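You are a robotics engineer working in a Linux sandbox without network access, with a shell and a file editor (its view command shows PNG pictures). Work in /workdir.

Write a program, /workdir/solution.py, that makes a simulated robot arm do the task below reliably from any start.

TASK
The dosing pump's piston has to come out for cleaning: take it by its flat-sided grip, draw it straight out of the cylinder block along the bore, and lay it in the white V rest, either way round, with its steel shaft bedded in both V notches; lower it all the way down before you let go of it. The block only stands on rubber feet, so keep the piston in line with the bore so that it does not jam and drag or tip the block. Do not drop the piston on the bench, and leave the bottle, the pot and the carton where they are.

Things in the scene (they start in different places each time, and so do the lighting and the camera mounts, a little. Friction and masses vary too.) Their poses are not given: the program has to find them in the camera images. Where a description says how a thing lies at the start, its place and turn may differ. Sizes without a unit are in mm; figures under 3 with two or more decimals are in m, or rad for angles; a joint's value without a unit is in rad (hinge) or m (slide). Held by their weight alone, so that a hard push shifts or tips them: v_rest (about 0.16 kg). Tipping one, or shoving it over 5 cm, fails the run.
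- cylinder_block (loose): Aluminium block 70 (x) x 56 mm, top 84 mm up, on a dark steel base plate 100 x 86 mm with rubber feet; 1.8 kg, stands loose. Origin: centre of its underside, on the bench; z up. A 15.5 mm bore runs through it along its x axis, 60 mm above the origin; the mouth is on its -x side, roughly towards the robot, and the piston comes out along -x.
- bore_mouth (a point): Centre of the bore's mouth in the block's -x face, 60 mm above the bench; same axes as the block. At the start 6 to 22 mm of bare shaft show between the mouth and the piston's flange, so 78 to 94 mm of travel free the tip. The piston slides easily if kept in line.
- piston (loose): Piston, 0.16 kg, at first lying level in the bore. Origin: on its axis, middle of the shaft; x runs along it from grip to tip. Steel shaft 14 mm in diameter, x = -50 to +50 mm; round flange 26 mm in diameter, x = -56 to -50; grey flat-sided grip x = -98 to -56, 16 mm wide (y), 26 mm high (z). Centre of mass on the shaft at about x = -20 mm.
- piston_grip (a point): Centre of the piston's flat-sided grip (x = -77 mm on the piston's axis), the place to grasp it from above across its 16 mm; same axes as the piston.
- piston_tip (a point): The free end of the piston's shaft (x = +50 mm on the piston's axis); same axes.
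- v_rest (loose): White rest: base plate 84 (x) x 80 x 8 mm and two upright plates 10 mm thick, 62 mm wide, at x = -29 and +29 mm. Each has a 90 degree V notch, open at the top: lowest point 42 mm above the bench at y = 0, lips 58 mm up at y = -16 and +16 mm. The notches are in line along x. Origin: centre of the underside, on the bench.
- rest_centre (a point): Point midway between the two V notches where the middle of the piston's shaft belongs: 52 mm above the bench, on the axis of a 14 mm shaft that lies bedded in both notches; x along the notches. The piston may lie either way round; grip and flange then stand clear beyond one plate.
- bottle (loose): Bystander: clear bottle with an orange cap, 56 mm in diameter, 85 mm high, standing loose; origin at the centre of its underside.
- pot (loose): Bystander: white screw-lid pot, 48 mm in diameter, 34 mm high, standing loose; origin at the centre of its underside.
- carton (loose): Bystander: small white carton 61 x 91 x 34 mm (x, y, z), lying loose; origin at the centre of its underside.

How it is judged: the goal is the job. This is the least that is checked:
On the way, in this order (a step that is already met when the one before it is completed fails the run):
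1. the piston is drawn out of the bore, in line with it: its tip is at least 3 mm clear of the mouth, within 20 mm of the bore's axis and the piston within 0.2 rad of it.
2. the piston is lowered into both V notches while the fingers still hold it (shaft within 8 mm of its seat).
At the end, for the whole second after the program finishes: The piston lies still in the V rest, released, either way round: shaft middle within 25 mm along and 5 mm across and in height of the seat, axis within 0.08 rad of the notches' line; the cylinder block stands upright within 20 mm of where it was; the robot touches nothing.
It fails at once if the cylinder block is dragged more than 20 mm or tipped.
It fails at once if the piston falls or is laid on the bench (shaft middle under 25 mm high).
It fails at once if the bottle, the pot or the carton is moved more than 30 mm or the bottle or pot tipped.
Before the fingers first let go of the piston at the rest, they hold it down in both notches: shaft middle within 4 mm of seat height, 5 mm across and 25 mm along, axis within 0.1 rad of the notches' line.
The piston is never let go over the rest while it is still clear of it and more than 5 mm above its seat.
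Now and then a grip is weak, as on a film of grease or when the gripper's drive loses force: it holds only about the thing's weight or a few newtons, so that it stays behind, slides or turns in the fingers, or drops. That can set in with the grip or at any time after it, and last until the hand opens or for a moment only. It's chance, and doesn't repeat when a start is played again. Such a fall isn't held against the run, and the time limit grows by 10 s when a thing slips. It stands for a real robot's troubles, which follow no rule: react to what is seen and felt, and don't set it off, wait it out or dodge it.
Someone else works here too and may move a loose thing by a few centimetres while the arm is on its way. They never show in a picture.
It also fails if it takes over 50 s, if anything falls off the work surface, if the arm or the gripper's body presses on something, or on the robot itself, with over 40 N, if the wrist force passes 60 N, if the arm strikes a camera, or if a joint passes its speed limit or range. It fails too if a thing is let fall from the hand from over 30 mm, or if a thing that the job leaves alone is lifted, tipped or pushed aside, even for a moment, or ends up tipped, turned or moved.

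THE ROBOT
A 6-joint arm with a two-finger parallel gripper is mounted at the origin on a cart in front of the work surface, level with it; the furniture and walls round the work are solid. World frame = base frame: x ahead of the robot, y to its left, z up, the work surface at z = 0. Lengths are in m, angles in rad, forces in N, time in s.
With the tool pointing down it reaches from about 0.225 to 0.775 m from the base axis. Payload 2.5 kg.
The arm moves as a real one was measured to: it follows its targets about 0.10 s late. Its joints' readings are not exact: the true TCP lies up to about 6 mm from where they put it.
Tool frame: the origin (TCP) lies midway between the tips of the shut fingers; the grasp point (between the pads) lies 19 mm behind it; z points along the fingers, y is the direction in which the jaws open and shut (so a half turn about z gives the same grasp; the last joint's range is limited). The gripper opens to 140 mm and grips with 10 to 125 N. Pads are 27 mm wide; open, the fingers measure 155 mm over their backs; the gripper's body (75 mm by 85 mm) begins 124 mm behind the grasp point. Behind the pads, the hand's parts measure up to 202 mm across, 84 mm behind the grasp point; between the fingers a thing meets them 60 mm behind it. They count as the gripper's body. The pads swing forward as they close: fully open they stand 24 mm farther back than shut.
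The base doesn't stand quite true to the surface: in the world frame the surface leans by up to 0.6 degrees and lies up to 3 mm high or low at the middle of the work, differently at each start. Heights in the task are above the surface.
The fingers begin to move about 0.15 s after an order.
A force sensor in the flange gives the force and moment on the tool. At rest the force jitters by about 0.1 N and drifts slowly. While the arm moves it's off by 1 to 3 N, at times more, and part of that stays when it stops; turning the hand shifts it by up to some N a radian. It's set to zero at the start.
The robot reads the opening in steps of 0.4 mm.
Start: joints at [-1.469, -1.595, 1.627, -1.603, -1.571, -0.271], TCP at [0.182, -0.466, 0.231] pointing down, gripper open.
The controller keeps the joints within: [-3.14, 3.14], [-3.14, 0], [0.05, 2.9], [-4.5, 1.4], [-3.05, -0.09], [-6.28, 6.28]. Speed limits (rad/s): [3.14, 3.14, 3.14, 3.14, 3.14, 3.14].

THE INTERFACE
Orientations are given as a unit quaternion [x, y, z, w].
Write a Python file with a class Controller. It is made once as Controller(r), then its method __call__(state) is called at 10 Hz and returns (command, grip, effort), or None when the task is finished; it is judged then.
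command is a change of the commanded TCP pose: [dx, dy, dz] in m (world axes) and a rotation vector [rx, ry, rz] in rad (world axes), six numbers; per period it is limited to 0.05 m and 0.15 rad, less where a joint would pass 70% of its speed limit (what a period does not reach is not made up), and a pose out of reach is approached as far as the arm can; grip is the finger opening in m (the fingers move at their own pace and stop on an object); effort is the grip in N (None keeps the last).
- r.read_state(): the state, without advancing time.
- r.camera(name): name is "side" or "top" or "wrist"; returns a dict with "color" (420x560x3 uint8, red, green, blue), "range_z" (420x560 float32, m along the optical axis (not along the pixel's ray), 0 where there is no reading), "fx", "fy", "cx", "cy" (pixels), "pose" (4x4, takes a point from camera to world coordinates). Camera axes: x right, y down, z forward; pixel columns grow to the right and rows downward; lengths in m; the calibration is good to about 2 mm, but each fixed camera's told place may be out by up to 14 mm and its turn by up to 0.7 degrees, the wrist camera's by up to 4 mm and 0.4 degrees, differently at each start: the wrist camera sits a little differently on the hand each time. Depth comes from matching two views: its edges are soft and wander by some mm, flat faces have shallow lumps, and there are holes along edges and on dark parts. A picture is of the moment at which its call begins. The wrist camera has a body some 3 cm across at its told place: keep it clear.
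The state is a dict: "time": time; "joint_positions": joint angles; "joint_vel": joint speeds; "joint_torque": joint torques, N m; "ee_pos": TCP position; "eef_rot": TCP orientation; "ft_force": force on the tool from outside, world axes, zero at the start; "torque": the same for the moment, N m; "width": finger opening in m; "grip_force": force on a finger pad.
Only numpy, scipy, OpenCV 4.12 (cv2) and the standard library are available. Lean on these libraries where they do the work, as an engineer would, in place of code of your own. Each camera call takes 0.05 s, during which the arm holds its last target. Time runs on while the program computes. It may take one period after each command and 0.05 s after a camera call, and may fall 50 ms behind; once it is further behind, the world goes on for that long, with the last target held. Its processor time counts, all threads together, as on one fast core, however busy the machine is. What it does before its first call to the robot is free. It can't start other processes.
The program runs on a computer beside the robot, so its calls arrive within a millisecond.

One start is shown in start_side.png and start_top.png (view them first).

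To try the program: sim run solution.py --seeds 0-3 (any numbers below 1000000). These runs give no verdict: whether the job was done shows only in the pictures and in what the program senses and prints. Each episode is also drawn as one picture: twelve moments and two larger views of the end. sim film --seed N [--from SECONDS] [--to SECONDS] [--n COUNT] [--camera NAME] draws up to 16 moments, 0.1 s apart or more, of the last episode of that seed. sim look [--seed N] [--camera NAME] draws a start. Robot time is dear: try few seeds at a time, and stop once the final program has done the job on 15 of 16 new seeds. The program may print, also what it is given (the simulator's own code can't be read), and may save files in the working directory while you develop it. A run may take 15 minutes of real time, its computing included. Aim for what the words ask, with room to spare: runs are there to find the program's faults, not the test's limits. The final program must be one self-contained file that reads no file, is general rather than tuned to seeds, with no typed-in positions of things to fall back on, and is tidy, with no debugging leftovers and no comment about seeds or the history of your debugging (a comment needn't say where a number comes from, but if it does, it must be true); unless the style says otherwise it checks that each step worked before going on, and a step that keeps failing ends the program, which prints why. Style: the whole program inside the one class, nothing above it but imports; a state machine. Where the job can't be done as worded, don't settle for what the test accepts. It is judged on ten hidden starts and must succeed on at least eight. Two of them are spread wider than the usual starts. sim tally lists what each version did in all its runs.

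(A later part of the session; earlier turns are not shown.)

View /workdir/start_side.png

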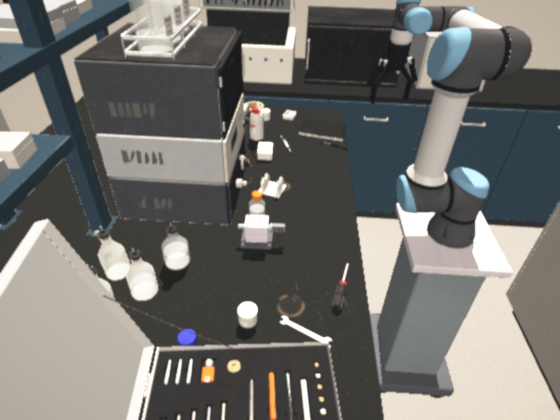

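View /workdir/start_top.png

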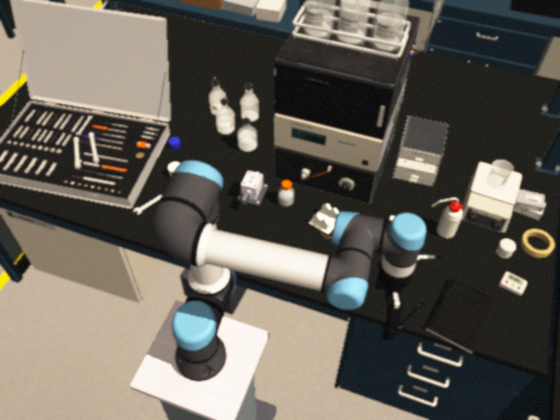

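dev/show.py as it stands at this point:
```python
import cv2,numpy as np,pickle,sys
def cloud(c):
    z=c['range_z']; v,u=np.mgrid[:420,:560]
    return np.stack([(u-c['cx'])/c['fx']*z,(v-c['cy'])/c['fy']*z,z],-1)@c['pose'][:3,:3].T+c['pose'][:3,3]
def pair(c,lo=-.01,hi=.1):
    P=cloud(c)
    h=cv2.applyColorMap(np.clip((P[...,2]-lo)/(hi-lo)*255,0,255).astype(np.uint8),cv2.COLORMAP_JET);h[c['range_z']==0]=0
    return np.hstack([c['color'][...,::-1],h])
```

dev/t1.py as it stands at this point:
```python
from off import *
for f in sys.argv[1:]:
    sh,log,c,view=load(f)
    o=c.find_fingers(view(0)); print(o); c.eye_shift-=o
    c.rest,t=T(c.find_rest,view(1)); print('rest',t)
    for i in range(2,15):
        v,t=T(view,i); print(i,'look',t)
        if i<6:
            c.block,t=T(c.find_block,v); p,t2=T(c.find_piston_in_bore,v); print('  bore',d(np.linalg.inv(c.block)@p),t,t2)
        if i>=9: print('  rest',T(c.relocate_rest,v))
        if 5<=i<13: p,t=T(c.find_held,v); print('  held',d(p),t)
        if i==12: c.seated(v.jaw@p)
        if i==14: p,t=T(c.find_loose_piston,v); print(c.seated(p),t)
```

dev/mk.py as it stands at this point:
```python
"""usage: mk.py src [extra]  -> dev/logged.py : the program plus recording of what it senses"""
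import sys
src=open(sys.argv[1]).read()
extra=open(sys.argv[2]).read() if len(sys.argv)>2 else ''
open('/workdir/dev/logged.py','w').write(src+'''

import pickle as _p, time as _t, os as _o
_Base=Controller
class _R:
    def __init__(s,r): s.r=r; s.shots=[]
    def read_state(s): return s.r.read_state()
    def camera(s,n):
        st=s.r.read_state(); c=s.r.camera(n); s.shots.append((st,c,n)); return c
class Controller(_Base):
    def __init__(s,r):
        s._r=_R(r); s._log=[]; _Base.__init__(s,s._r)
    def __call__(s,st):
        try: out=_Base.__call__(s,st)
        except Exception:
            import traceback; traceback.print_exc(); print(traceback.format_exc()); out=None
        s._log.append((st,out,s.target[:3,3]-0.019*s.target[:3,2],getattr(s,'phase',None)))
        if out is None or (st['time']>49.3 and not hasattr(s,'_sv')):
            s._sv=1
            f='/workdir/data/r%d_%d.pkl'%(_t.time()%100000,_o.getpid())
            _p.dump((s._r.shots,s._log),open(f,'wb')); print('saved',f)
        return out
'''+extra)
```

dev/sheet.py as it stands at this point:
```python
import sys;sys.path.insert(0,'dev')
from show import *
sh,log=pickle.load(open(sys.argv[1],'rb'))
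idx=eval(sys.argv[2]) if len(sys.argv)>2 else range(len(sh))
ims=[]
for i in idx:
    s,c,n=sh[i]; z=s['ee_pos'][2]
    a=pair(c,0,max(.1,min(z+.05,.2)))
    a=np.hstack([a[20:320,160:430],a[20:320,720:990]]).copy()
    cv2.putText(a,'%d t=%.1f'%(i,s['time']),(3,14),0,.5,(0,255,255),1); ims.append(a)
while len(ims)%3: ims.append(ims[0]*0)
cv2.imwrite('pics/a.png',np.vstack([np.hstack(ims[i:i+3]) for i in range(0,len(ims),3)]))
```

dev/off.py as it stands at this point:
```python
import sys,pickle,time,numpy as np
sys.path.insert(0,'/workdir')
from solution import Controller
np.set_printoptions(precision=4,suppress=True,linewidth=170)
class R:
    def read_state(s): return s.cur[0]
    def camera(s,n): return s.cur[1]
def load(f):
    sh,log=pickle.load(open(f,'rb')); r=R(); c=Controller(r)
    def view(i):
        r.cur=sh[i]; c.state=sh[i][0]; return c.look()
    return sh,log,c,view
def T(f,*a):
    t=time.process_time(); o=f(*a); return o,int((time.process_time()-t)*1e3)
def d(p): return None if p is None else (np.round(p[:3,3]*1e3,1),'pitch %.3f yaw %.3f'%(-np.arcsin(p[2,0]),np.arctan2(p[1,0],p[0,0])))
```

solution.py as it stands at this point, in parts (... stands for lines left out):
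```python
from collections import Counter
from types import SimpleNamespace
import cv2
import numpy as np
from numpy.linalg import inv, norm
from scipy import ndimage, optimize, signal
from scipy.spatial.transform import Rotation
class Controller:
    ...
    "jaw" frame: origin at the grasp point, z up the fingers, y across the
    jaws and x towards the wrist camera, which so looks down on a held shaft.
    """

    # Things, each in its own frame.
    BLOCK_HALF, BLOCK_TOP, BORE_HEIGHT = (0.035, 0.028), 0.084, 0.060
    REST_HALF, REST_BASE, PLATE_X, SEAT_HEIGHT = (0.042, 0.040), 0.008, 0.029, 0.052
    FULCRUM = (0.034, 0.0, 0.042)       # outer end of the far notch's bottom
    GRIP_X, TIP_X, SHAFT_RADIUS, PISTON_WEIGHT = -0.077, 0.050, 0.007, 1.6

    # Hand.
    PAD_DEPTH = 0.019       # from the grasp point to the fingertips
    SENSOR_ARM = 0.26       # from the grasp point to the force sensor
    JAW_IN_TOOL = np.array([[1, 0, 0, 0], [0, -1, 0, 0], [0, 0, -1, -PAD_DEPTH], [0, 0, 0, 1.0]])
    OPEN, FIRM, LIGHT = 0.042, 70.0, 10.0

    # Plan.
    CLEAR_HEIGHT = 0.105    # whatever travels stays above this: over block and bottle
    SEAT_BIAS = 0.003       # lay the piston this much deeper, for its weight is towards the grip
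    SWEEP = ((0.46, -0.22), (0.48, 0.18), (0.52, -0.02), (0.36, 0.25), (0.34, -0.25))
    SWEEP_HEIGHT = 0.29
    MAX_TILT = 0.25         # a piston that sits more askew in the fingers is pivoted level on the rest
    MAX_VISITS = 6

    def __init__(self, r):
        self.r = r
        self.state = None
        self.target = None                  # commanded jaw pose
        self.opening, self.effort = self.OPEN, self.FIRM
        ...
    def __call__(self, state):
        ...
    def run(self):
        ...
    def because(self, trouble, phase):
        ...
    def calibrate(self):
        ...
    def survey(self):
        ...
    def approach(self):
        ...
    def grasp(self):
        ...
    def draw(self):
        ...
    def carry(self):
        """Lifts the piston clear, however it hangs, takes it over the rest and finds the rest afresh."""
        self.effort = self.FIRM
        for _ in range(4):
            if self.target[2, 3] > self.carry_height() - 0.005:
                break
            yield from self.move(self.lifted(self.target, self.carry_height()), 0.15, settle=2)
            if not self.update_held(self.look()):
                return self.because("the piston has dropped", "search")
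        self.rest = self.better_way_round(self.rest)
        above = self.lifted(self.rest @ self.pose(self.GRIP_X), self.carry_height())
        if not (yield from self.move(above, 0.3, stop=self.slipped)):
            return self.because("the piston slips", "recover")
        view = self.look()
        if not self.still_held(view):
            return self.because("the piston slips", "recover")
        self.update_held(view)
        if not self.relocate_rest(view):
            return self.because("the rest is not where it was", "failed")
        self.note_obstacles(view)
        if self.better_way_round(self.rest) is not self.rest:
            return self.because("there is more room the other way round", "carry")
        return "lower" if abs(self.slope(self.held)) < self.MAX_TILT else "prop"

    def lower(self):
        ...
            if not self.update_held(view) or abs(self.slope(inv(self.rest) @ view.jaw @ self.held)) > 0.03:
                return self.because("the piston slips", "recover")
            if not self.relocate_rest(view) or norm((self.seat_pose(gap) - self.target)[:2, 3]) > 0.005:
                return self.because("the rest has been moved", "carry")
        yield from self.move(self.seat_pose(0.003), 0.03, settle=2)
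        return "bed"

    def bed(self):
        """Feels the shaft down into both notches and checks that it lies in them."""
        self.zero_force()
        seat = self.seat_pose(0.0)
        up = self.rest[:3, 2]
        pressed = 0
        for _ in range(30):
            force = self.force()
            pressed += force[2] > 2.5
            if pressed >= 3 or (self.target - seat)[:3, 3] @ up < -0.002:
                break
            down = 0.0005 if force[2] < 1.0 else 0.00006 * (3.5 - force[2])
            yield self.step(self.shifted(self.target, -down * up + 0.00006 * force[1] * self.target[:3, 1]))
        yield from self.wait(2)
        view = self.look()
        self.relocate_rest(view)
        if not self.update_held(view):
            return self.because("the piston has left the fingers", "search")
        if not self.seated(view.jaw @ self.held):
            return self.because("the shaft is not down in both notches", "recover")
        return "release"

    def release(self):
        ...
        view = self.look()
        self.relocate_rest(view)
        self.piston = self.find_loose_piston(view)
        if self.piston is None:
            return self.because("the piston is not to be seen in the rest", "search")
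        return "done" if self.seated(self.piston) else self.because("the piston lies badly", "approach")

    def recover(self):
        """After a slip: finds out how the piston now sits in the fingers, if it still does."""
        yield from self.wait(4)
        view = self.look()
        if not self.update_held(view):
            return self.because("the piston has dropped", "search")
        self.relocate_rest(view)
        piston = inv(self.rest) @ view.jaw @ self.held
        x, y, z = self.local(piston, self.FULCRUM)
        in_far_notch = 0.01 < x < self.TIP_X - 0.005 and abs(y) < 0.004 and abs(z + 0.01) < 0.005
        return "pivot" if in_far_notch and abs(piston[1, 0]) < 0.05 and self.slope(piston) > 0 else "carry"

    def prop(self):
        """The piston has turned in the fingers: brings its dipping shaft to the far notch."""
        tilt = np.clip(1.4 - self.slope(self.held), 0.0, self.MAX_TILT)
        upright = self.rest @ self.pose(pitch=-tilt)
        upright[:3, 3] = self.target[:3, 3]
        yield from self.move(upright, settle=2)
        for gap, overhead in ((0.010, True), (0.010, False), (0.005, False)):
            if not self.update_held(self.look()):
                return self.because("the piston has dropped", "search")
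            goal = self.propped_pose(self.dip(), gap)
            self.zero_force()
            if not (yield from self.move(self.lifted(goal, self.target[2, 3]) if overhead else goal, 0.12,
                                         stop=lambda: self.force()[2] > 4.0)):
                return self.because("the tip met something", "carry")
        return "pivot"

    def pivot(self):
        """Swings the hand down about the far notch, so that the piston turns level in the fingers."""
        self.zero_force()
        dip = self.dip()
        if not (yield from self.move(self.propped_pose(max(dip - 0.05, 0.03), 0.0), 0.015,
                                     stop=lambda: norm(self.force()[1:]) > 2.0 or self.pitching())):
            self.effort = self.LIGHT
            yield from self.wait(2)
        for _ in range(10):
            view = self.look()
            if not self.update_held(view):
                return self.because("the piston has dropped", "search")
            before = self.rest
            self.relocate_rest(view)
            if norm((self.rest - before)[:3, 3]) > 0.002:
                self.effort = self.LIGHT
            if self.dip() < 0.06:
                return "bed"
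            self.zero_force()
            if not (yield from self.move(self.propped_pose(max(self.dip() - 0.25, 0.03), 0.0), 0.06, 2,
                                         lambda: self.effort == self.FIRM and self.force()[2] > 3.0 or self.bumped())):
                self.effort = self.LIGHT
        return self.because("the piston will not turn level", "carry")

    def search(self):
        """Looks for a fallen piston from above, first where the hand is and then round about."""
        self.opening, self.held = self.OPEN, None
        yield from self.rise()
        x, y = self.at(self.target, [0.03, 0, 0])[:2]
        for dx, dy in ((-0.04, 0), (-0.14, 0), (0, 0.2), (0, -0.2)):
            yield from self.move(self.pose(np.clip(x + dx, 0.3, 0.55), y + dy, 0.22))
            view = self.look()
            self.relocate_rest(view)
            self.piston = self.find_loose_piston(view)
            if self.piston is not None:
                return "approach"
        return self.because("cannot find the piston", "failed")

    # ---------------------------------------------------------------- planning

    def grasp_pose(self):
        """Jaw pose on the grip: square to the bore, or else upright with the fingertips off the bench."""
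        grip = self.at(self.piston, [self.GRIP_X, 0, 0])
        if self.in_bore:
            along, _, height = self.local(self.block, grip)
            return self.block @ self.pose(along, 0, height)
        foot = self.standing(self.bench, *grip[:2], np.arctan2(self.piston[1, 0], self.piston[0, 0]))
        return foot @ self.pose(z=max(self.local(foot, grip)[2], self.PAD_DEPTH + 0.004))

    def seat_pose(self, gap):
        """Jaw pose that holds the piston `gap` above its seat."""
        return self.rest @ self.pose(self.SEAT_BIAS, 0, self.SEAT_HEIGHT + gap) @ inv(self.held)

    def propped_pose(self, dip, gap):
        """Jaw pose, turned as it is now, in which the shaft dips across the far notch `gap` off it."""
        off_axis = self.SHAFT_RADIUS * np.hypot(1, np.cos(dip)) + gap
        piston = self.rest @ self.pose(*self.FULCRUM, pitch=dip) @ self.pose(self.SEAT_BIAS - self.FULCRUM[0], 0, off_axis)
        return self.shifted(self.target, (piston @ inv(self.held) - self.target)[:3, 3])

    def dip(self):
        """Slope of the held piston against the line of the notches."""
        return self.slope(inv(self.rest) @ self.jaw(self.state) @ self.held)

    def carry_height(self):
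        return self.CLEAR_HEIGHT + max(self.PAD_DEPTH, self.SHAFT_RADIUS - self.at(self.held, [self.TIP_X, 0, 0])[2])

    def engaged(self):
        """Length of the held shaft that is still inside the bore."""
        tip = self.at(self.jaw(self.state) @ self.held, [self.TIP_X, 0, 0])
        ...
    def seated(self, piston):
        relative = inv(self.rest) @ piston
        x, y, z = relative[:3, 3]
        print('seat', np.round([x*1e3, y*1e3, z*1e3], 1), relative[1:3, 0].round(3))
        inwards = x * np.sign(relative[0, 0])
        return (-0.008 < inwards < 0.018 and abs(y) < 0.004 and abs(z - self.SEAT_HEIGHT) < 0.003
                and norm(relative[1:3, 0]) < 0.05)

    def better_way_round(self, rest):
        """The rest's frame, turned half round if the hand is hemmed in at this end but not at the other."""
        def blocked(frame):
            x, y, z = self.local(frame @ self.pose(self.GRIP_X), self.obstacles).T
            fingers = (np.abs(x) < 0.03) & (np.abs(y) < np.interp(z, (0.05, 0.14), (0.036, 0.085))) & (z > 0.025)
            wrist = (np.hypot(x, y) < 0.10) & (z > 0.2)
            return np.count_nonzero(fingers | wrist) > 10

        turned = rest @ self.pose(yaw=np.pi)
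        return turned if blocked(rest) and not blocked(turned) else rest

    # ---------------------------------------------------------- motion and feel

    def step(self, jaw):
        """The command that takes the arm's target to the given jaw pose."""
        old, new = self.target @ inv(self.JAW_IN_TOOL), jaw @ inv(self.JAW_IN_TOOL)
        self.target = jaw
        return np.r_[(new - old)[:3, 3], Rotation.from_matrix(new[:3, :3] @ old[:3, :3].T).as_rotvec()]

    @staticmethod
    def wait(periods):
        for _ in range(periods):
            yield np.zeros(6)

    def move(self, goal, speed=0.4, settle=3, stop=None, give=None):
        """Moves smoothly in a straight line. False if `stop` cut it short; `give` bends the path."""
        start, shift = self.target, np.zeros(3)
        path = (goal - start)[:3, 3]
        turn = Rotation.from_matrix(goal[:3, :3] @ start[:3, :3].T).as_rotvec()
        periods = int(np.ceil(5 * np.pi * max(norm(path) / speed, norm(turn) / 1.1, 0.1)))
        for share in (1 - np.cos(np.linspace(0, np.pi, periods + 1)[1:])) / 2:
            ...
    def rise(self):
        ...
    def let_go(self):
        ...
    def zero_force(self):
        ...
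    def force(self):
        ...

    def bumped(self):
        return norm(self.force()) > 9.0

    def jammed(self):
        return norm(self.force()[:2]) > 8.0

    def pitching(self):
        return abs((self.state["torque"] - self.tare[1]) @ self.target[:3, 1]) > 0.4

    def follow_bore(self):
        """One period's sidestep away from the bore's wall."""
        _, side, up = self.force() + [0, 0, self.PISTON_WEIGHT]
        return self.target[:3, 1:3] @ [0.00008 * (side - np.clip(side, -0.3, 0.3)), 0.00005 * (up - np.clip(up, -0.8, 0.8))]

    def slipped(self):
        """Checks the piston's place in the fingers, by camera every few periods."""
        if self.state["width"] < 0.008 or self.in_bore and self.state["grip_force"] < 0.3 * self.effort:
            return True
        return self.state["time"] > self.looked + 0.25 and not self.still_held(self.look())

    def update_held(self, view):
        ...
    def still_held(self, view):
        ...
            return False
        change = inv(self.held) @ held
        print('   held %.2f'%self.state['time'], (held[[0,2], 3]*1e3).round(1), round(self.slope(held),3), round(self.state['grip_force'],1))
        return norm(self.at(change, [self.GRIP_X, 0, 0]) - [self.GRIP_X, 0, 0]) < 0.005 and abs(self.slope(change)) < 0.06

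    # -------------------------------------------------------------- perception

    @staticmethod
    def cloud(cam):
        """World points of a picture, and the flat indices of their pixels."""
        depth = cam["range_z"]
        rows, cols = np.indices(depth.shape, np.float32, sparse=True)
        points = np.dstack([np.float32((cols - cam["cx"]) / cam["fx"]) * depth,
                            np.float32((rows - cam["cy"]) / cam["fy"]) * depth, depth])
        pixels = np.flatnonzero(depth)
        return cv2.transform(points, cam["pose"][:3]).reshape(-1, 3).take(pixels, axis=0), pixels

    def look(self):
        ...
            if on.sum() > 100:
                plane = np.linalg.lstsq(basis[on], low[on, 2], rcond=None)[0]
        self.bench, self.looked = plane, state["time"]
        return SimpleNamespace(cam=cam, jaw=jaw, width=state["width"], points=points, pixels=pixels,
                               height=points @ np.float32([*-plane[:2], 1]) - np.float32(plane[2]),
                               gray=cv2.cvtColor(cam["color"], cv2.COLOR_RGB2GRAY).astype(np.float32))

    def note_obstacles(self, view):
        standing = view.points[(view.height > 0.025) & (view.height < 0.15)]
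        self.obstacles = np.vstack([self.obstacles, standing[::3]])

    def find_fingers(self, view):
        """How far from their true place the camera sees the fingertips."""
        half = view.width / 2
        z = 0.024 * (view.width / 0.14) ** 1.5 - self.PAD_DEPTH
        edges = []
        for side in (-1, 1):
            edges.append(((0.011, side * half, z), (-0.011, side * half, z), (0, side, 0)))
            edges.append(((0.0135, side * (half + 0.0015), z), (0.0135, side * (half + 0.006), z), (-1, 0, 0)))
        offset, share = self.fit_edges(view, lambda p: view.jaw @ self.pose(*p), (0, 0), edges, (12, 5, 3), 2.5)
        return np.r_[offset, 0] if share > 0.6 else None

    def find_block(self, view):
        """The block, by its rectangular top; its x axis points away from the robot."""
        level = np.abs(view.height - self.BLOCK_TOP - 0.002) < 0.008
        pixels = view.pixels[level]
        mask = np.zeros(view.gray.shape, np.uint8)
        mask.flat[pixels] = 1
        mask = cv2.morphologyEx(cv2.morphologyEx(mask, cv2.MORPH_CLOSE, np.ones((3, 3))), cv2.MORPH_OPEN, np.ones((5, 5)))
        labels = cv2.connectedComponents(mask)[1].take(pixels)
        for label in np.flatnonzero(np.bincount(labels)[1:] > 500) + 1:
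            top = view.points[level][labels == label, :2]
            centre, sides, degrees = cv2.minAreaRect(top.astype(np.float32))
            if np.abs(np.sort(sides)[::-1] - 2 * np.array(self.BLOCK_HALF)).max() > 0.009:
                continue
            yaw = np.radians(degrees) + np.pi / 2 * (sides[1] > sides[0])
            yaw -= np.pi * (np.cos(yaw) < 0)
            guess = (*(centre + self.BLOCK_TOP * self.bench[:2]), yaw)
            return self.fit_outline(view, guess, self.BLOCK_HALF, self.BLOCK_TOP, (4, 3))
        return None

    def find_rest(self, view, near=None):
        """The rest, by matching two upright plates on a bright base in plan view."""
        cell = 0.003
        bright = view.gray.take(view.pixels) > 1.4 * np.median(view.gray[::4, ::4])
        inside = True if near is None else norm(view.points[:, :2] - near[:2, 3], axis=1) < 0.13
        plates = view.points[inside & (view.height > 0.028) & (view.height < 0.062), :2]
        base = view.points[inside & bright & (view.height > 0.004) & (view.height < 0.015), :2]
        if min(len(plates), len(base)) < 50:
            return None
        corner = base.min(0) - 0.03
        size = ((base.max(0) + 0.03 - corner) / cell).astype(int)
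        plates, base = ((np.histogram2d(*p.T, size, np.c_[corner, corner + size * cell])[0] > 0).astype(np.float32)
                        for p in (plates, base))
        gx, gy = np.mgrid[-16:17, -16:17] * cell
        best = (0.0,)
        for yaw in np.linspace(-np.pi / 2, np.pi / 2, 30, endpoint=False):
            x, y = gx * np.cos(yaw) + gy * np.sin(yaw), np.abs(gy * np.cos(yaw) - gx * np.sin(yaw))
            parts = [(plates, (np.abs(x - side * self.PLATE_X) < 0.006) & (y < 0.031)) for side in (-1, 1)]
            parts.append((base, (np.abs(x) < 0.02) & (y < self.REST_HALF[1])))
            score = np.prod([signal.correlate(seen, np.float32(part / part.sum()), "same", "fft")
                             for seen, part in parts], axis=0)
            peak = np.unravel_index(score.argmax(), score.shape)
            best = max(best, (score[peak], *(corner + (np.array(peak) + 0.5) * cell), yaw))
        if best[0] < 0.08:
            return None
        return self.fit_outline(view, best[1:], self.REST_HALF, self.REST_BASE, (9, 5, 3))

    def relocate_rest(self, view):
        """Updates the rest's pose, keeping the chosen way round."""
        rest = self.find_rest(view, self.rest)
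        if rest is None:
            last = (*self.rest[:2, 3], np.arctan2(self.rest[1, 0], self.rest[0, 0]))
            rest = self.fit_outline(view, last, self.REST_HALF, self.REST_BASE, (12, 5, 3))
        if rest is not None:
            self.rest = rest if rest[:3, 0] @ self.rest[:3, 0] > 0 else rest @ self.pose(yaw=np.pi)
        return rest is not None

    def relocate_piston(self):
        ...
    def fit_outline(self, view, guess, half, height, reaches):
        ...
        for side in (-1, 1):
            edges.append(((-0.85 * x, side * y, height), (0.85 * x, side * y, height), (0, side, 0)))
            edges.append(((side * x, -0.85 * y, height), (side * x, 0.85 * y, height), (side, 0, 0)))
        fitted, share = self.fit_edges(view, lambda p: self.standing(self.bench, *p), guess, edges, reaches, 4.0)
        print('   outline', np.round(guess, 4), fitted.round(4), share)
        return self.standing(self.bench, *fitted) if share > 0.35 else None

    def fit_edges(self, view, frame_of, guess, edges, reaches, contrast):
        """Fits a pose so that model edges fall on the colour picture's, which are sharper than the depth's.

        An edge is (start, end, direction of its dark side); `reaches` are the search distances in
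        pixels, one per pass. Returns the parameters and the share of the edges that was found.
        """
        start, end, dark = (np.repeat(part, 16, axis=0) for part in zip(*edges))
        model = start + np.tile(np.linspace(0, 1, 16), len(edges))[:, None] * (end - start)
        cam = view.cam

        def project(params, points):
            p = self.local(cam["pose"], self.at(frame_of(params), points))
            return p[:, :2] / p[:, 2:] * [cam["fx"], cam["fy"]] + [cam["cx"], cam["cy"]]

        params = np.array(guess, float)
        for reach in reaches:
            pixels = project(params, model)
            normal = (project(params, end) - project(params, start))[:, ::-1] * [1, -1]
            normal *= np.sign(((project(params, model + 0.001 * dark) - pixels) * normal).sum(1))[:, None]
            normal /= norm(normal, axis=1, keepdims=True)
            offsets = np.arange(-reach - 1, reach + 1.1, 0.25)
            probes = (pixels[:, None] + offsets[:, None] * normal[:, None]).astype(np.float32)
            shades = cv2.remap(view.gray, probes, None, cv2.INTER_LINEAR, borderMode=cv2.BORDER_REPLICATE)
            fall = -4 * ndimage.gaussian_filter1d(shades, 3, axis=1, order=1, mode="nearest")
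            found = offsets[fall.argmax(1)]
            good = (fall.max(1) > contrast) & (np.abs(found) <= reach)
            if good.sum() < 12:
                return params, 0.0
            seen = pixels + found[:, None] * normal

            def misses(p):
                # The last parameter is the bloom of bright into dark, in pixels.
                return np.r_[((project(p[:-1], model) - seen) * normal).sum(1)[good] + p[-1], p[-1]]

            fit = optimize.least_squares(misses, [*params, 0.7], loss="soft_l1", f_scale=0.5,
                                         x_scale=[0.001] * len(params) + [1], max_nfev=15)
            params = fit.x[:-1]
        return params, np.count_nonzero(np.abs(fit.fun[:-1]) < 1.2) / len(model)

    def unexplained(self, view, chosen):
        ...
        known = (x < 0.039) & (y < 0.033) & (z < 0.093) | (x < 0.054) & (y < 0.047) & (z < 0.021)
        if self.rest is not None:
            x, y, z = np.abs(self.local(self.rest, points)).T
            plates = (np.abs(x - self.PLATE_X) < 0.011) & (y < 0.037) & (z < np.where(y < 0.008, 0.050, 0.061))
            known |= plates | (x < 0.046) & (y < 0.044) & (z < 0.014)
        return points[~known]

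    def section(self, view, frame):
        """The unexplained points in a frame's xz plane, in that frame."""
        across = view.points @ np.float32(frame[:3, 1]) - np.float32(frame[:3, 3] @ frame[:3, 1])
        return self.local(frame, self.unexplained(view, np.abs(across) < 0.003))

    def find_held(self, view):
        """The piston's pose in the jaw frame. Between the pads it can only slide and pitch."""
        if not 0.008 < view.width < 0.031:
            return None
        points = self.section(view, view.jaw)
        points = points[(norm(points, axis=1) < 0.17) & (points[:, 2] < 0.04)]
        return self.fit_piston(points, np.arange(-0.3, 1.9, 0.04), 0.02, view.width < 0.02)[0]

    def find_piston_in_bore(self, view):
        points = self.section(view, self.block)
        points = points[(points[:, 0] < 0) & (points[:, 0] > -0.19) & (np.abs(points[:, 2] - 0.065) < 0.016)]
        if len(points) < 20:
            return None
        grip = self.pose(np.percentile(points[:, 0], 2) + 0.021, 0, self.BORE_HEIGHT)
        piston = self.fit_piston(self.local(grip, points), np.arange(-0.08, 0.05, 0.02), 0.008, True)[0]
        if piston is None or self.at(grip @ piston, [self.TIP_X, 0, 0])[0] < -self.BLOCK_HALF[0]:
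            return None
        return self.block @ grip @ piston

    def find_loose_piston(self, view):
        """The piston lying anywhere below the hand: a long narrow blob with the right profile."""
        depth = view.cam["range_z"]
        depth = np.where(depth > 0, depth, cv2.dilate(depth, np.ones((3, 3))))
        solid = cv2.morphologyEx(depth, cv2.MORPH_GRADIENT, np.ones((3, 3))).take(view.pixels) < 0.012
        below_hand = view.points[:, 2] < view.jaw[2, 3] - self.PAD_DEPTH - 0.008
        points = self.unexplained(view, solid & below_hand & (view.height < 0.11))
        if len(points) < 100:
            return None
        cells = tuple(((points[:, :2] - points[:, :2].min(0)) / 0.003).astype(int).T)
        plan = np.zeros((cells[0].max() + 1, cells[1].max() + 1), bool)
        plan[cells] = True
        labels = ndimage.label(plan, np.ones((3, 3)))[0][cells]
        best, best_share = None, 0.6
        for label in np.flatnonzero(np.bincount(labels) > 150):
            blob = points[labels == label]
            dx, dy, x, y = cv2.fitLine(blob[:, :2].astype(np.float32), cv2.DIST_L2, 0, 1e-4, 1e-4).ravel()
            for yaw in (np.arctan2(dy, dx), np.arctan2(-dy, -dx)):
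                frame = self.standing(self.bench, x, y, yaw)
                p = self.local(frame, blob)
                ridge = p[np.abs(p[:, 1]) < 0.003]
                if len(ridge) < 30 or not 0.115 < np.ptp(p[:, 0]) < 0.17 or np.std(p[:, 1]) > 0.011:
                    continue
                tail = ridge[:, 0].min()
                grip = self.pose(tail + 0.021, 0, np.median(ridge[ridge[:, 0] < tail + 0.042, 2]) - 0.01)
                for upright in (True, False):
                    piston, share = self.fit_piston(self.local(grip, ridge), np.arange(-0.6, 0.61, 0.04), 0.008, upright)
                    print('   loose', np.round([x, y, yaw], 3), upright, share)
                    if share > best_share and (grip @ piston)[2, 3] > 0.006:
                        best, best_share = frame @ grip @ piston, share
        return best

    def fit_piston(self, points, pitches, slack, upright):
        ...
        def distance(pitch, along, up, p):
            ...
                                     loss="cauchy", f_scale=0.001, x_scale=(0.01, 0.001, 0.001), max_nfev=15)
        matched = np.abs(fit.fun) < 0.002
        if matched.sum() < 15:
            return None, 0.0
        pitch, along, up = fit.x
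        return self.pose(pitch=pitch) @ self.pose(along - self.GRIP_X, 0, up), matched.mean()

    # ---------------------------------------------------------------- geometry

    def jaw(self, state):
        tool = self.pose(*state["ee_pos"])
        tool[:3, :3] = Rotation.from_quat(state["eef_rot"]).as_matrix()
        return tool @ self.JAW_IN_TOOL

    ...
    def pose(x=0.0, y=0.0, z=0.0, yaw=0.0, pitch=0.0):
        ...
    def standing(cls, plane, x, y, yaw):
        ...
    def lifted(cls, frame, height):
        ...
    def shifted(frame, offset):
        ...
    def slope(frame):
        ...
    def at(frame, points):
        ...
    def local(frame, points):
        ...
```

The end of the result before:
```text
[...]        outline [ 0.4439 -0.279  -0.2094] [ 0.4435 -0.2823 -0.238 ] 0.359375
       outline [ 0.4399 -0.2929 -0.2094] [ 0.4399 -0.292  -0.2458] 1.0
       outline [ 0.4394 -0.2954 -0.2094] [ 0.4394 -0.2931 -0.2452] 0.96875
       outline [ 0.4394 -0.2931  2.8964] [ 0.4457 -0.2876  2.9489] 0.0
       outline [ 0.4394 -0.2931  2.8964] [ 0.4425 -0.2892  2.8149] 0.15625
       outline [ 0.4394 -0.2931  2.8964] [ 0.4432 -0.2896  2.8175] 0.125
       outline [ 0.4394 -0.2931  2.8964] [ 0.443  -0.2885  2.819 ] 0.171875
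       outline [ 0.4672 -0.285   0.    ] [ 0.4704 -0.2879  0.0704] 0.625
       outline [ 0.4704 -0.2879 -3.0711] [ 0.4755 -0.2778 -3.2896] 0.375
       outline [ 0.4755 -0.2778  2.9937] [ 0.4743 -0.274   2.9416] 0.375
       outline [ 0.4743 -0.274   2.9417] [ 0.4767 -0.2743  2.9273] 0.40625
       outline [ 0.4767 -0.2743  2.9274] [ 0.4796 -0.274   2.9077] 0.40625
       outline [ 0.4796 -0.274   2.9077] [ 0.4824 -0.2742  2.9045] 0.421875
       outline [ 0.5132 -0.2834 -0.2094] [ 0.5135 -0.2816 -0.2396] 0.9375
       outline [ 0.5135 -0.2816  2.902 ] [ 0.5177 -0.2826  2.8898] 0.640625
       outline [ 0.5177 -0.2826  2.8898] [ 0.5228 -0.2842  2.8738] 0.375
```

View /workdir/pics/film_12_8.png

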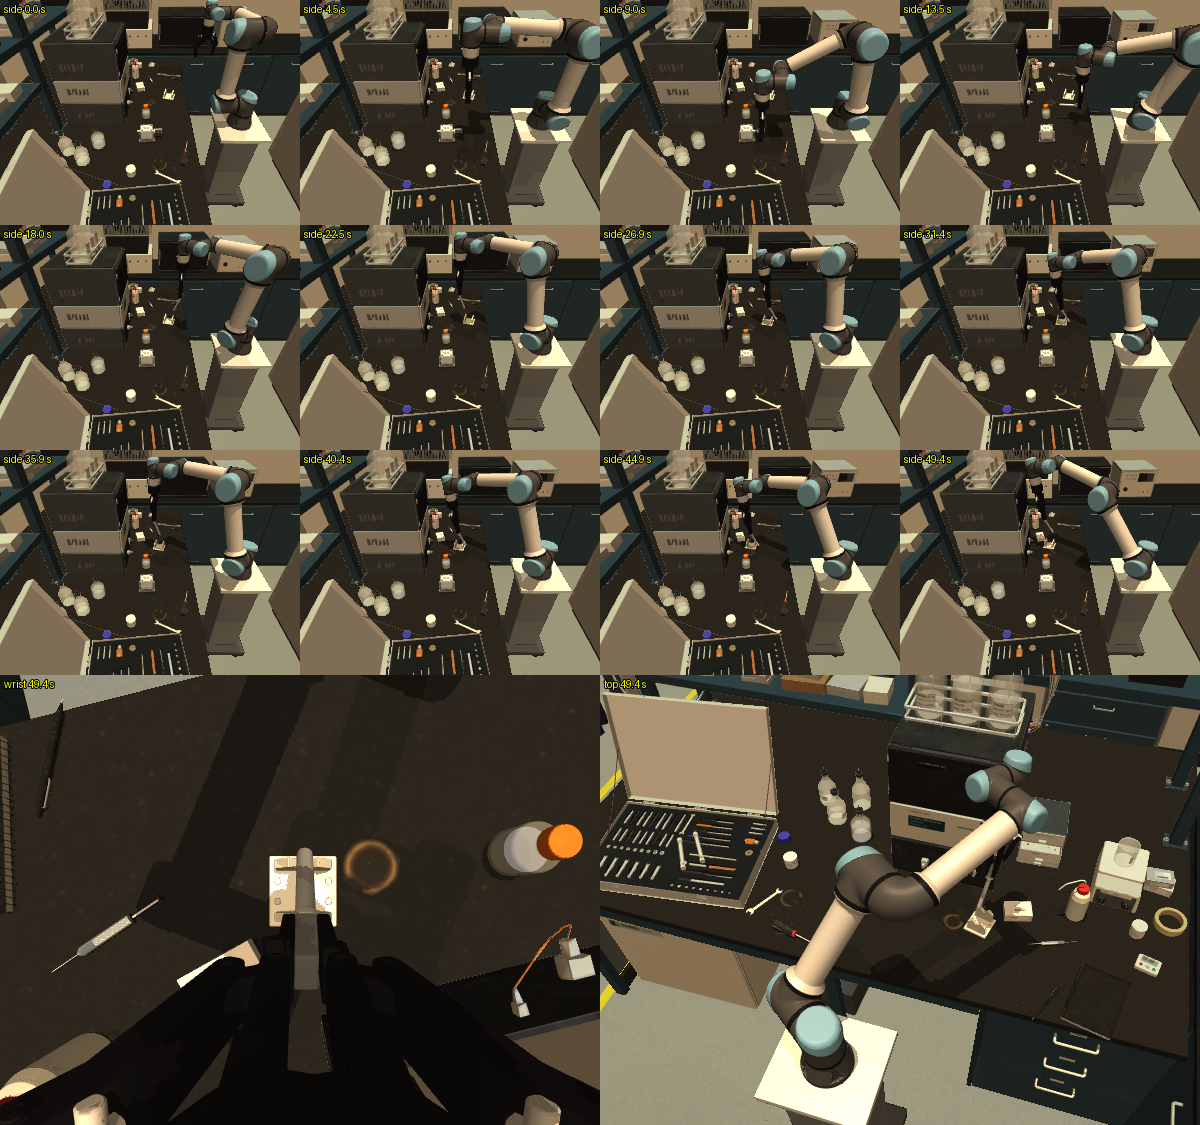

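```bash
cd /workdir; cat > dev/t5.py <<'E'
from off import *
import cv2
sh,log,c,view=load('data/r23287_1353.pkl'); c.eye_shift-=c.find_fingers(view(1)); v=view(5); b=c.find_block(v)
p=c.local(b,v.points); g=v.gray.take(v.pixels); m=(abs(p[:,0])<.034)&(abs(p[:,1])<.027)&(p[:,2]>.08)
for name,k in (('plug',m&(p[:,2]>.0862)),('bolt',m&(g<150))):
    q=abs(p[k])*1e3; print(name,np.percentile(q,[2,50,98],axis=0).round(1).T)
E
python3 dev/t5.py; rm -f data/r23854* data/r238*; ls -la data; sed -n 60,135p solution.py
```

```text
   outline [ 0.654   0.1573 -0.2142] [ 0.6541  0.157  -0.2164] 0.9375
plug [[ 4.6 11.  27.7]
 [ 0.1  3.1 21.8]
 [86.2 88.5 90.4]]
bolt [[23.2 26.  28.9]
 [17.3 20.  22.8]
 [84.2 85.9 87.4]]
total 397796
drwxr-xr-x 2 agent agent     4096 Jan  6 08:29 .
drwxr-xr-x 5 agent agent     4096 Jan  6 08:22 ..
-rw-r--r-- 1 agent agent  4940974 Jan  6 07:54 g0.pkl
-rw-r--r-- 1 agent agent 24831915 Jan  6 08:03 r22590_1178.pkl
-rw-r--r-- 1 agent agent 24827260 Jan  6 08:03 r22593_1179.pkl
-rw-r--r-- 1 agent agent 56117905 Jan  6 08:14 r23279_1348.pkl
-rw-r--r-- 1 agent agent 52820999 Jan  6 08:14 r23284_1351.pkl
-rw-r--r-- 1 agent agent 54463908 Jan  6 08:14 r23287_1353.pkl
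-rw-r--r-- 1 agent agent 62716029 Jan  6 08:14 r23288_1349.pkl
-rw-r--r-- 1 agent agent 49552477 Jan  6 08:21 r23696_1666.pkl
-rw-r--r-- 1 agent agent 67108864 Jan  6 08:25 r23926_1724.pkl
-rw-r--r-- 1 agent agent  9928988 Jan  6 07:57 s0.pkl

    def run(self):
        self.target = self.jaw(self.state)
        visits = Counter()
        while self.phase not in ("done", "failed"):
            visits[self.phase] += 1
            if visits[self.phase] > self.MAX_VISITS:
                self.phase = self.because(f"'{self.phase}' keeps failing: {self.trouble}", "failed")
            else:
                self.phase = yield from getattr(self, self.phase)()
        print("The piston lies in the rest." if self.phase == "done" else f"Gave up: {self.trouble}.")

    def because(self, trouble, phase):
        """Reports what went wrong and names the state that deals with it."""
        self.trouble = trouble
        print(f"{self.state['time']:.1f} s, {self.phase}: {trouble}")
        return phase

    # ------------------------------------------------------------------ states

    def calibrate(self):
        """Finds the fingertips in the wrist picture, to correct the camera's told place."""
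        room = self.cloud(self.r.camera("top"))[0][::5]
        beside_arm = np.abs(room @ np.cross(self.target[:3, 3], [0, 0, 1])) > 0.3 * norm(self.target[:2, 3])
        self.obstacles = room[beside_arm & (room[:, 2] > 0.15)]
        yield from self.wait(7)
        offset = self.find_fingers(self.look())
        if offset is None:
            yield from self.move(self.target @ self.pose(x=0.02, y=0.02))
            return self.because("the fingertips are not clear in the picture", "calibrate")
        self.eye_shift -= offset
        return "survey"

    def survey(self):
        """Sweeps the bench within reach until block and rest have been seen."""
        yield from self.rise()
        for x, y in self.SWEEP:
            yield from self.move(self.pose(x, y, self.SWEEP_HEIGHT), 0.45)
            view = self.look()
            self.note_obstacles(view)
            if self.rest is None:
                self.rest = self.find_rest(view)
            if self.block is None:
                self.block = self.find_block(view)
                self.piston = None if self.block is None else self.find_piston_in_bore(view)
                if self.piston is None:
                    self.block = None
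            if self.block is not None and self.rest is not None:
                return "approach"
        return self.because(f"cannot find the {'rest' if self.rest is None else 'block with its piston'}", "failed")

    def approach(self):
        """Brings the open fingers round the grip, looking again at each stop."""
        self.opening, self.effort = self.OPEN, self.FIRM
        yield from self.rise()
        yield from self.move(self.lifted(self.grasp_pose(), self.CLEAR_HEIGHT + self.PAD_DEPTH))
        for at_grip in (False, True):
            if not self.relocate_piston():
                if self.in_bore:
                    self.block = None
                return self.because("the piston is not where it was", "survey" if self.in_bore else "search")
            goal = self.grasp_pose()
            if norm((goal - self.target)[:2, 3]) > 0.005:
                if at_grip:
                    return self.because("the piston has been moved", "approach")
                yield from self.move(self.lifted(goal, self.target[2, 3]))
                self.relocate_piston()
                goal = self.grasp_pose()
            self.zero_force()
            if not (yield from self.move(goal, 0.15, stop=self.bumped)):
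                return self.because("the fingers met something on the way down", "approach")
        return "grasp"

    def grasp(self):
        self.zero_force()
        self.opening = 0.0
```

```bash
cd /workdir; rm data/r23926*; python3 - <<'E'
s=open('solution.py').read()
def rep(a,b):
    global s
    assert s.count(a)==1,a
    s=s.replace(a,b)
def between(a,b,new):
    global s
    i=s.index(a); j=s.index(b,i); s=s[:i]+new+s[j:]
between("    def survey(self):","    def bed(self):",'''    def survey(self):
        """Sweeps the bench within reach until block and rest have been seen."""
        yield from self.rise()
        self.block, views = None, []
        for x, y in self.SWEEP:
            yield from self.move(self.pose(x, y, self.SWEEP_HEIGHT), 0.45)
            view = self.look()
            views.append(view)
            if self.rest is None:
                self.rest = self.find_rest(view)
            if self.block is None and not self.relocate_piston(view):
                self.block = None
            if self.block is not None and self.rest is not None:
                self.obstacles = np.vstack([self.obstacles] + [self.clutter(v, 0.025)[::3] for v in views])
                return "approach"
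        return self.because(f"cannot find the {'rest' if self.rest is None else 'block with its piston'}", "failed")

    def approach(self):
        """Brings the open fingers over the grip and looks again from there."""
        self.opening, self.effort = self.OPEN, self.FIRM
        yield from self.rise()
        for _ in range(3):
            yield from self.move(self.lifted(self.grasp_pose(), self.CLEAR_HEIGHT + self.PAD_DEPTH))
            if not self.relocate_piston(self.look()):
                return self.because("the piston is not where it was", "survey" if self.in_bore else "search")
            if norm((self.grasp_pose() - self.target)[:2, 3]) < 0.005:
                return "descend"
        return self.because("the piston does not lie still", "approach")

    def descend(self):
        """Lowers the fingers round the grip; at the bore, where it counts, a last look trims their place."""
        self.zero_force()
        if not (yield from self.move(self.grasp_pose(), 0.15, stop=self.bumped)):
            return self.because("the fingers met something on the way down", "approach")
        if self.in_bore:
            if not self.relocate_piston(self.look()) or norm((self.grasp_pose() - self.target)[:3, 3]) > 0.006:
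                return self.because("the block has been moved", "approach")
            yield from self.move(self.grasp_pose())
        return "grasp"

    def grasp(self):
        self.zero_force()
        self.opening, self.effort = 0.0, self.FIRM
        yield from self.wait(5)
        if not self.update_held(self.look()):
            yield from self.let_go()
            return self.because("the fingers did not close on the grip", "approach")
        return "draw" if self.in_bore else "lift"

    def draw(self):
        """Pulls along the bore, giving way to sideways forces, until the tip is well clear."""
        out = -self.block[:3, 0]
        goal = self.shifted(self.target, out * (self.engaged() + 0.025))
        pulled = yield from self.move(goal, 0.08, stop=lambda: self.jammed() or self.slipped(), give=self.follow_bore)
        trouble = "the piston jams" if self.jammed() else "the piston slips"
        if not pulled:
            yield from self.wait(3)
        view = self.look()
        held = self.update_held(view)
        if held and (self.engaged() < 0.002 or self.slope(self.held) > 0.2):
            self.in_bore = False
            if self.engaged() > -0.015:
                yield from self.move(self.shifted(self.target, out * 0.02), 0.08)
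            return "lift" if pulled else self.because(trouble, "lift")
        if not held and self.find_piston_in_bore(view) is None:
            self.in_bore = False
            return self.because(trouble, "recover")
        if held and self.engaged() < 0.035:
            # Far enough back in for the bore alone to carry it while the fingers take a new grip.
            yield from self.move(self.shifted(self.target, out * (self.engaged() - 0.035)), 0.05,
                                 stop=self.jammed, give=self.follow_bore)
        yield from self.let_go()
        self.relocate_piston(self.look())
        return self.because(trouble, "approach")

    def lift(self):
        """Raises the piston until all of it is clear, however it hangs."""
        self.effort = self.FIRM
        for _ in range(4):
            if self.target[2, 3] > self.carry_height() - 0.005:
                break
            yield from self.move(self.lifted(self.target, self.carry_height()), 0.15, settle=2)
            if not self.update_held(self.look()):
                return self.because("the piston slips", "recover")
        if self.slope(self.held) < -self.MAX_TILT:
            return self.because("the piston points too far up in the fingers to be laid down", "failed")
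        return "carry" if self.slope(self.held) < self.MAX_TILT else "prop"

    def carry(self):
        """Takes the piston over the rest and finds the rest afresh."""
        self.rest = self.better_way_round()
        above = self.lifted(self.rest @ self.pose(self.GRIP_X), self.carry_height())
        if not (yield from self.move(above, 0.3, stop=self.slipped)):
            return self.because("the piston slips", "recover")
        view = self.look()
        if not self.still_held(view):
            return self.because("the piston slips", "recover")
        self.update_held(view)
        if not self.relocate_rest(view):
            yield from self.move(self.lifted(above, self.SWEEP_HEIGHT), 0.3)
            if not self.relocate_rest(self.look()):
                return self.because("the rest is not where it was", "failed")
            return self.because("the rest has been moved", "carry")
        if self.better_way_round() is not self.rest:
            return self.because("there is more room the other way round", "carry")
        return "lower"

    def lower(self):
        """Lines the shaft up with the notches and brings it down to just above them."""
        for gap, speed in ((0.025, 0.15), (0.004, 0.08)):
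            self.zero_force()
            if not (yield from self.move(self.seat_pose(gap), speed, stop=lambda: self.bumped() or self.slipped())):
                return self.because("the piston slips or meets something", "recover")
            view = self.look()
            if not self.update_held(view) or abs(self.slope(inv(self.rest) @ view.jaw @ self.held)) > 0.03:
                return self.because("the piston slips", "recover")
            if not self.relocate_rest(view) or norm((self.seat_pose(gap) - self.target)[:2, 3]) > 0.005:
                return self.because("the rest has been moved", "lift")
        yield from self.move(self.seat_pose(0.003), 0.03, settle=2)
        return "bed"

''')
between("    def recover(self):","    def search(self):",'''    def recover(self):
        """After a slip: finds out how the piston now sits in the fingers, if it still does."""
        yield from self.wait(4)
        if self.state["width"] < self.EMPTY:
            return self.because("the piston has dropped", "search")
        view = self.look()
        if not self.update_held(view):
            return self.because("cannot make out the piston in the fingers", "recover")
        piston = inv(self.rest) @ view.jaw @ self.held
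        x, y, z = self.local(piston, [self.PLATE_X, 0, self.SEAT_HEIGHT])
        if 0.015 < x < 0.04 and np.hypot(y, z) < 0.005 and abs(piston[1, 0]) < 0.05 and 0 < self.slope(piston) < 0.3:
            # The shaft already lies in the far notch, so sinking the hand turns it level.
            self.zero_force()
            seat = self.shifted(self.target, (self.seat_pose(0.003) - self.target)[:3, 3])
            yield from self.move(seat, 0.025, stop=self.ease_grip)
            return "bed" if self.update_held(self.look()) else "recover"
        return "lift"

    def prop(self):
        """The piston has swung down in the fingers: sets its tip on the block, the one heavy thing at hand."""
        above = self.lifted(self.block @ self.pose(self.GRIP_X, self.LANE), self.target[2, 3])
        if not (yield from self.move(above, 0.25, stop=self.slipped)):
            return self.because("the piston slips", "recover")
        view = self.look()
        if not self.relocate_block(view):
            return self.because("the block is not where it was", "failed")
        for gap in (0.02, 0.006):
            if not self.update_held(view):
                return self.because("the piston slips", "recover")
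            yield from self.move(self.propped_pose(self.slope(self.held), gap), 0.15)
            view = self.look()
        self.update_held(view)
        self.zero_force()
        yield from self.move(self.propped_pose(self.slope(self.held), -0.003), 0.015, 2, lambda: self.force()[2] > 2.0)
        self.ease_grip()
        return "level"

    def level(self):
        """Sinks the hand until the piston has turned level and lies on the block, and takes a new grip there."""
        dip = self.slope(self.held)
        while dip > 0:
            dip = max(dip - 0.2, 0.0)
            if not (yield from self.move(self.propped_pose(dip, 0.0), 0.09, 0 if dip else 3, self.ease_grip)):
                return self.because("the piston will not turn in the fingers", "recover")
            if not self.update_held(self.look()):
                return self.because("the piston slips", "recover")
        self.piston = self.jaw(self.state) @ self.held
        lying = inv(self.block) @ self.piston
        print('lying', lying[:3, 3].round(4), self.slope(lying))
        if abs(self.slope(lying)) > 0.08 or abs(lying[2, 3] - self.BLOCK_TOP - self.SHAFT_RADIUS) > 0.005 or lying[0, 3] < -0.008:
            return self.because("the piston does not lie safely on the block", "lift")
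        self.opening = self.state["width"] + 0.014      # still close enough to keep it from rolling
        yield from self.wait(3)
        yield from self.move(self.shifted(self.target, self.at(self.piston, [self.GRIP_X, 0, 0]) - self.target[:3, 3]), 0.08, 2)
        return "grasp"

''')
between("    def grasp_pose(self):","    def seat_pose(self",'''    def grasp_pose(self):
        """Jaw pose on the grip: square to the bore, or else near upright with the fingertips off the bench."""
        grip = self.at(self.piston, [self.GRIP_X, 0, 0])
        if self.in_bore:
            along, _, height = self.local(self.block, grip)
            return self.block @ self.pose(along, 0, height)
        foot = self.standing(self.bench, *grip[:2], self.heading(self.piston))
        pitch = np.clip(self.slope(inv(foot) @ self.piston), -0.35, 0.1)
        lowest = self.PAD_DEPTH + 0.003 + 0.0135 * abs(pitch)
        return foot @ self.pose(z=max(self.local(foot, grip)[2], lowest), pitch=pitch)

''')
between("    def propped_pose(self","    def carry_height(self)",'''    def propped_pose(self, dip, gap):
        """Jaw pose in which the piston slopes down by `dip`, its tip `gap` above the block's top.

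        While the piston is steep its tip stays put, for pushed forward it would jam; then it slides on
        until the piston's weight is over the block.
        """
        x = np.interp(dip, (0.0, 0.6, 1.6), (self.TIP_X + 0.003, -0.022, -0.010))
        tip = self.pose(x, self.LANE, self.BLOCK_TOP + self.SHAFT_RADIUS * np.cos(dip) + gap, pitch=dip)
        return self.block @ self.pose(*(tip @ self.pose(-self.TIP_X) @ inv(self.held))[:3, 3])

''')
between("    def better_way_round(self","    # ---------------------------------------------------------- motion",'''    def better_way_round(self):
        """The rest's frame, turned half round if the hand is hemmed in at this end but not at the other."""
        def blocked(frame):
            x, y, z = self.local(frame @ self.pose(self.GRIP_X), self.obstacles).T
            fingers = (np.abs(x) < 0.025) & (np.abs(y) < np.interp(z, (0.06, 0.14), (0.034, 0.08))) & (z > 0.03) & (z < 0.2)
            wrist = (np.hypot(x, y) < 0.10) & (z > 0.2)
            print('   blocked', fingers.sum(), wrist.sum())
            return np.count_nonzero(fingers | wrist) > 10

        turned = self.rest @ self.pose(yaw=np.pi)
        return turned if blocked(self.rest) and not blocked(turned) else self.rest

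''')
between("    def pitching(self):","    def follow_bore",'''    def ease_grip(self):
        """Lightens the grip if the piston resists being turned in it. True if the force is too high even so."""
        if self.force()[2] > 2.0:
            self.effort = self.LIGHT
        return norm(self.force()) > 20.0

''')
rep("""    FULCRUM = (0.034, 0.0, 0.042)       # outer end of the far notch's bottom
""","")
rep("    MAX_TILT = 0.25         # a piston that sits more askew in the fingers is pivoted level on the rest\n","    MAX_TILT = 0.25         # a piston that sits more askew in the fingers is levelled on the block\n    LANE = 0.012            # where it lies then: between the plugs and the bolts on the block's top\n")
rep("    OPEN, FIRM, LIGHT = 0.042, 70.0, 10.0\n","    OPEN, EMPTY = 0.042, 0.008\n    FIRM, LIGHT = 70.0, 10.0\n")
rep('if self.state["width"] < 0.008 or','if self.state["width"] < self.EMPTY or')
rep("if not 0.008 < view.width","if not self.EMPTY < view.width")
rep("""            return self.because("the piston has left the fingers", "search")""","""            return self.because("the piston slips", "recover")""")
between("    def note_obstacles(self","    def find_fingers","")
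between("    def relocate_rest(self","    def fit_edges(self",'''    def relocate_block(self, view):
        block = self.find_block(view)
        if block is None and self.block is not None:
            block = self.fit_outline(view, (*self.block[:2, 3], self.heading(self.block)), self.BLOCK_HALF, self.BLOCK_TOP, 6)
        if block is not None:
            self.block = block
        return block is not None

    def relocate_rest(self, view):
        """Updates the rest's pose, keeping the chosen way round."""
        rest = self.find_rest(view, self.rest)
        if rest is not None:
            self.rest = rest if rest[:3, 0] @ self.rest[:3, 0] > 0 else rest @ self.pose(yaw=np.pi)
        return rest is not None

    def relocate_piston(self, view):
        if self.in_bore and not self.relocate_block(view):
            return False
        piston = self.find_piston_in_bore(view) if self.in_bore else self.find_loose_piston(view)
        if piston is not None:
            self.piston = piston
        return piston is not None

    def fit_outline(self, view, guess, half, height, reach):
        """Refines (x, y, yaw) of a standing thing on the outline of a bright level rectangle."""
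        (x, y), edges = half, []
        for side in (-1, 1):
            edges.append(((-0.85 * x, side * y, height), (0.85 * x, side * y, height), (0, side, 0)))
            edges.append(((side * x, -0.85 * y, height), (side * x, 0.85 * y, height), (side, 0, 0)))
        fitted, share = self.fit_edges(view, lambda p: self.standing(self.bench, *p), guess, edges, (reach, 4, 3), 4.0)
        print('   outline', np.round(guess, 4), fitted.round(4), share)
        return self.standing(self.bench, *fitted) if share > 0.5 else None

''')
rep("self.BLOCK_TOP, (4, 3))","self.BLOCK_TOP, 4)")
rep("""        return self.fit_outline(view, best[1:], self.REST_HALF, self.REST_BASE, (9, 5, 3))
""","""        rest = self.fit_outline(view, best[1:], self.REST_HALF, self.REST_BASE, 9)
        if rest is None and near is None and best[0] > 0.4:
            return self.standing(self.bench, *best[1:])     # seen aslant in the survey: a rough pose will do
        return rest
""")
rep("""    def section(self, view, frame):""",'''    def clutter(self, view, lowest):
        """Unexplained points below the hand, without the stray ones along edges."""
        depth, box = view.cam["range_z"], np.ones((3, 3))
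        depth = np.where(depth > 0, depth, cv2.dilate(depth, box))
        solid = cv2.morphologyEx(depth, cv2.MORPH_GRADIENT, box).take(view.pixels) < 0.012
        below_hand = view.points[:, 2] < view.jaw[2, 3] - self.PAD_DEPTH - 0.008
        return self.unexplained(view, solid & below_hand & (view.height > lowest) & (view.height < 0.13))

    def section(self, view, frame):''')
between("        depth = view.cam[\"range_z\"]\n        depth = np.where","        if len(points) < 100:","        points = self.clutter(view, 0.006)\n")
rep("np.arange(-0.3, 1.9, 0.04), 0.02, view.width < 0.02)[0]","np.arange(-0.5, 1.9, 0.04), 0.02, view.width < 0.02)")
rep("0.008, True)[0]","0.008, True)")
between("                    piston, share = self.fit_piston(self.local(grip, ridge)","    # ---------------------------------------------------------------- geometry",'''                    piston = self.fit_piston(self.local(grip, ridge), np.arange(-0.6, 0.61, 0.04), 0.008, upright)
                    if piston is None or (grip @ piston)[2, 3] < 0.006:
                        continue
                    share = np.mean(np.abs(self.off_piston(*self.local(grip @ piston, p).T, upright)) < 0.002)
                    print('   loose', np.round([x, y, yaw], 3), upright, share)
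                    if share > best_share:
                        best, best_share = frame @ grip @ piston, share
        return best

    def fit_piston(self, points, pitches, slack, upright):
        """Fits the piston's side profile to points in the xz plane, its grip within `slack` of the origin."""
        points = np.unique(np.round(points[:, ::2] / 0.001), axis=0) * 0.001
        if len(points) < 15:
            return None

        def misses(pitch, along, up, p):
            x = np.cos(pitch) * p[:, 0] - np.sin(pitch) * p[:, 1] - along + self.GRIP_X
            z = np.sin(pitch) * p[:, 0] + np.cos(pitch) * p[:, 1] - up
            return self.off_piston(x, 0.0, z, upright)

        shifts = np.arange(-slack, slack + 0.001, 0.004)
        trials = np.array(np.meshgrid(pitches, shifts, shifts), np.float32).reshape(3, -1)
        sample = points[::len(points) // 60 + 1].astype(np.float32)
        cost = np.minimum(np.abs(misses(*trials[..., None], sample)), 0.005).sum(1)
        fit = optimize.least_squares(lambda p: misses(*p, points), trials[:, cost.argmin()].astype(float),
                                     loss="cauchy", f_scale=0.001, x_scale=(0.01, 0.001, 0.001), max_nfev=15)
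        if np.count_nonzero(np.abs(fit.fun) < 0.002) < 15:
            return None
        pitch, along, up = fit.x
        return self.pose(pitch=pitch) @ self.pose(along - self.GRIP_X, 0, up)

    def off_piston(self, x, y, z, upright):
        """Signed distance of points, in the piston's frame, from its upper side and ends.

        `upright` tells whether the grip stands on edge, as it does in the bore, or lies flat.
        """
        half_width, half_height = (0.008, 0.013) if upright else (0.013, 0.008)
        radius = np.sqrt(y * y + np.maximum(z, 0) ** 2)
        grip = np.maximum(np.abs(x - self.GRIP_X) - 0.021, np.maximum(z - half_height, abs(y) - half_width))
        flange = np.maximum(np.abs(x + 0.053) - 0.003, radius - 0.013)
        shaft = np.maximum(np.abs(x) - self.TIP_X, radius - self.SHAFT_RADIUS)
        return np.where(z > -0.013, np.minimum(np.minimum(grip, flange), shaft), 1.0)

''')
rep("""    @staticmethod
    def slope(frame):""","""    @staticmethod
    def heading(frame):
        return np.arctan2(frame[1, 0], frame[0, 0])

    @staticmethod
    def slope(frame):""")
open('solution.py','w').write(s)

m=open('dev/mk.py').read()
m=m.replace("_p.dump((s._r.shots,s._log),open(f,'wb')); print('saved',f)","""sh=s._r.shots
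            for k in range(0,len(sh),30): _p.dump(sh[k:k+30],open(f+'.%02d'%(k//30),'wb'))
            _p.dump((None,s._log),open(f,'wb')); print('saved',f)""")
open('dev/mk.py','w').write(m)
open('dev/show.py','a').write('''
def ld(f):
    import glob
    sh,log=pickle.load(open(f,'rb'))
    if sh is None: sh=[x for g in sorted(glob.glob(f+'.*')) for x in pickle.load(open(g,'rb'))]
    return sh,log
''')
E
sed -i "s/sh,log=pickle.load(open(sys.argv\[1\],'rb'))/sh,log=ld(sys.argv[1])/" dev/sheet.py; sed -i "s/sh,log=pickle.load(open(f,'rb'))/sh,log=ld(f)/; s/^from solution/from show import ld\nfrom solution/" dev/off.py
OMP_NUM_THREADS=1 python3 dev/t1.py data/r22590*.pkl | tail -22; df -h /workdir | tail -1
```

```text
  held (array([75.7,  0. , -3.5]), 'pitch 0.004 yaw 0.000') 25
11 look 9
   outline [ 0.613  -0.2021  0.1047] [ 0.6121 -0.2026  0.0775] 0.84375
  rest (True, 97)
  held (array([75.9,  0. , -3.5]), 'pitch 0.002 yaw 0.000') 25
12 look 10
   outline [ 0.6135 -0.203   0.1047] [ 0.6121 -0.2025  0.0779] 0.84375
  rest (True, 98)
  held (array([75.9,  0. , -3.1]), 'pitch -0.003 yaw 0.000') 32
seat [ 2.  -0.1 51.5] [-0.001  0.003]
13 look 13
   outline [ 0.6131 -0.2048  0.1047] [ 0.6122 -0.2025  0.0778] 0.859375
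  rest (True, 99)
14 look 10
   outline [ 0.6132 -0.2017  0.1047] [ 0.6122 -0.2025  0.0761] 0.90625
  rest (True, 71)
   loose [ 0.591 -0.204  0.075] True 0.9474199869366428
   loose [ 0.591 -0.204  0.075] False 0.8131939908556499
   loose [ 0.591 -0.204 -3.067] True 0.7165251469627695
   loose [ 0.591 -0.204 -3.067] False 0.6753755715218811
seat [ 1.4 -0.4 51.3] [-0.001 -0.004]
True 61
/dev/vda        252G  2.6G   79G   4% /
```

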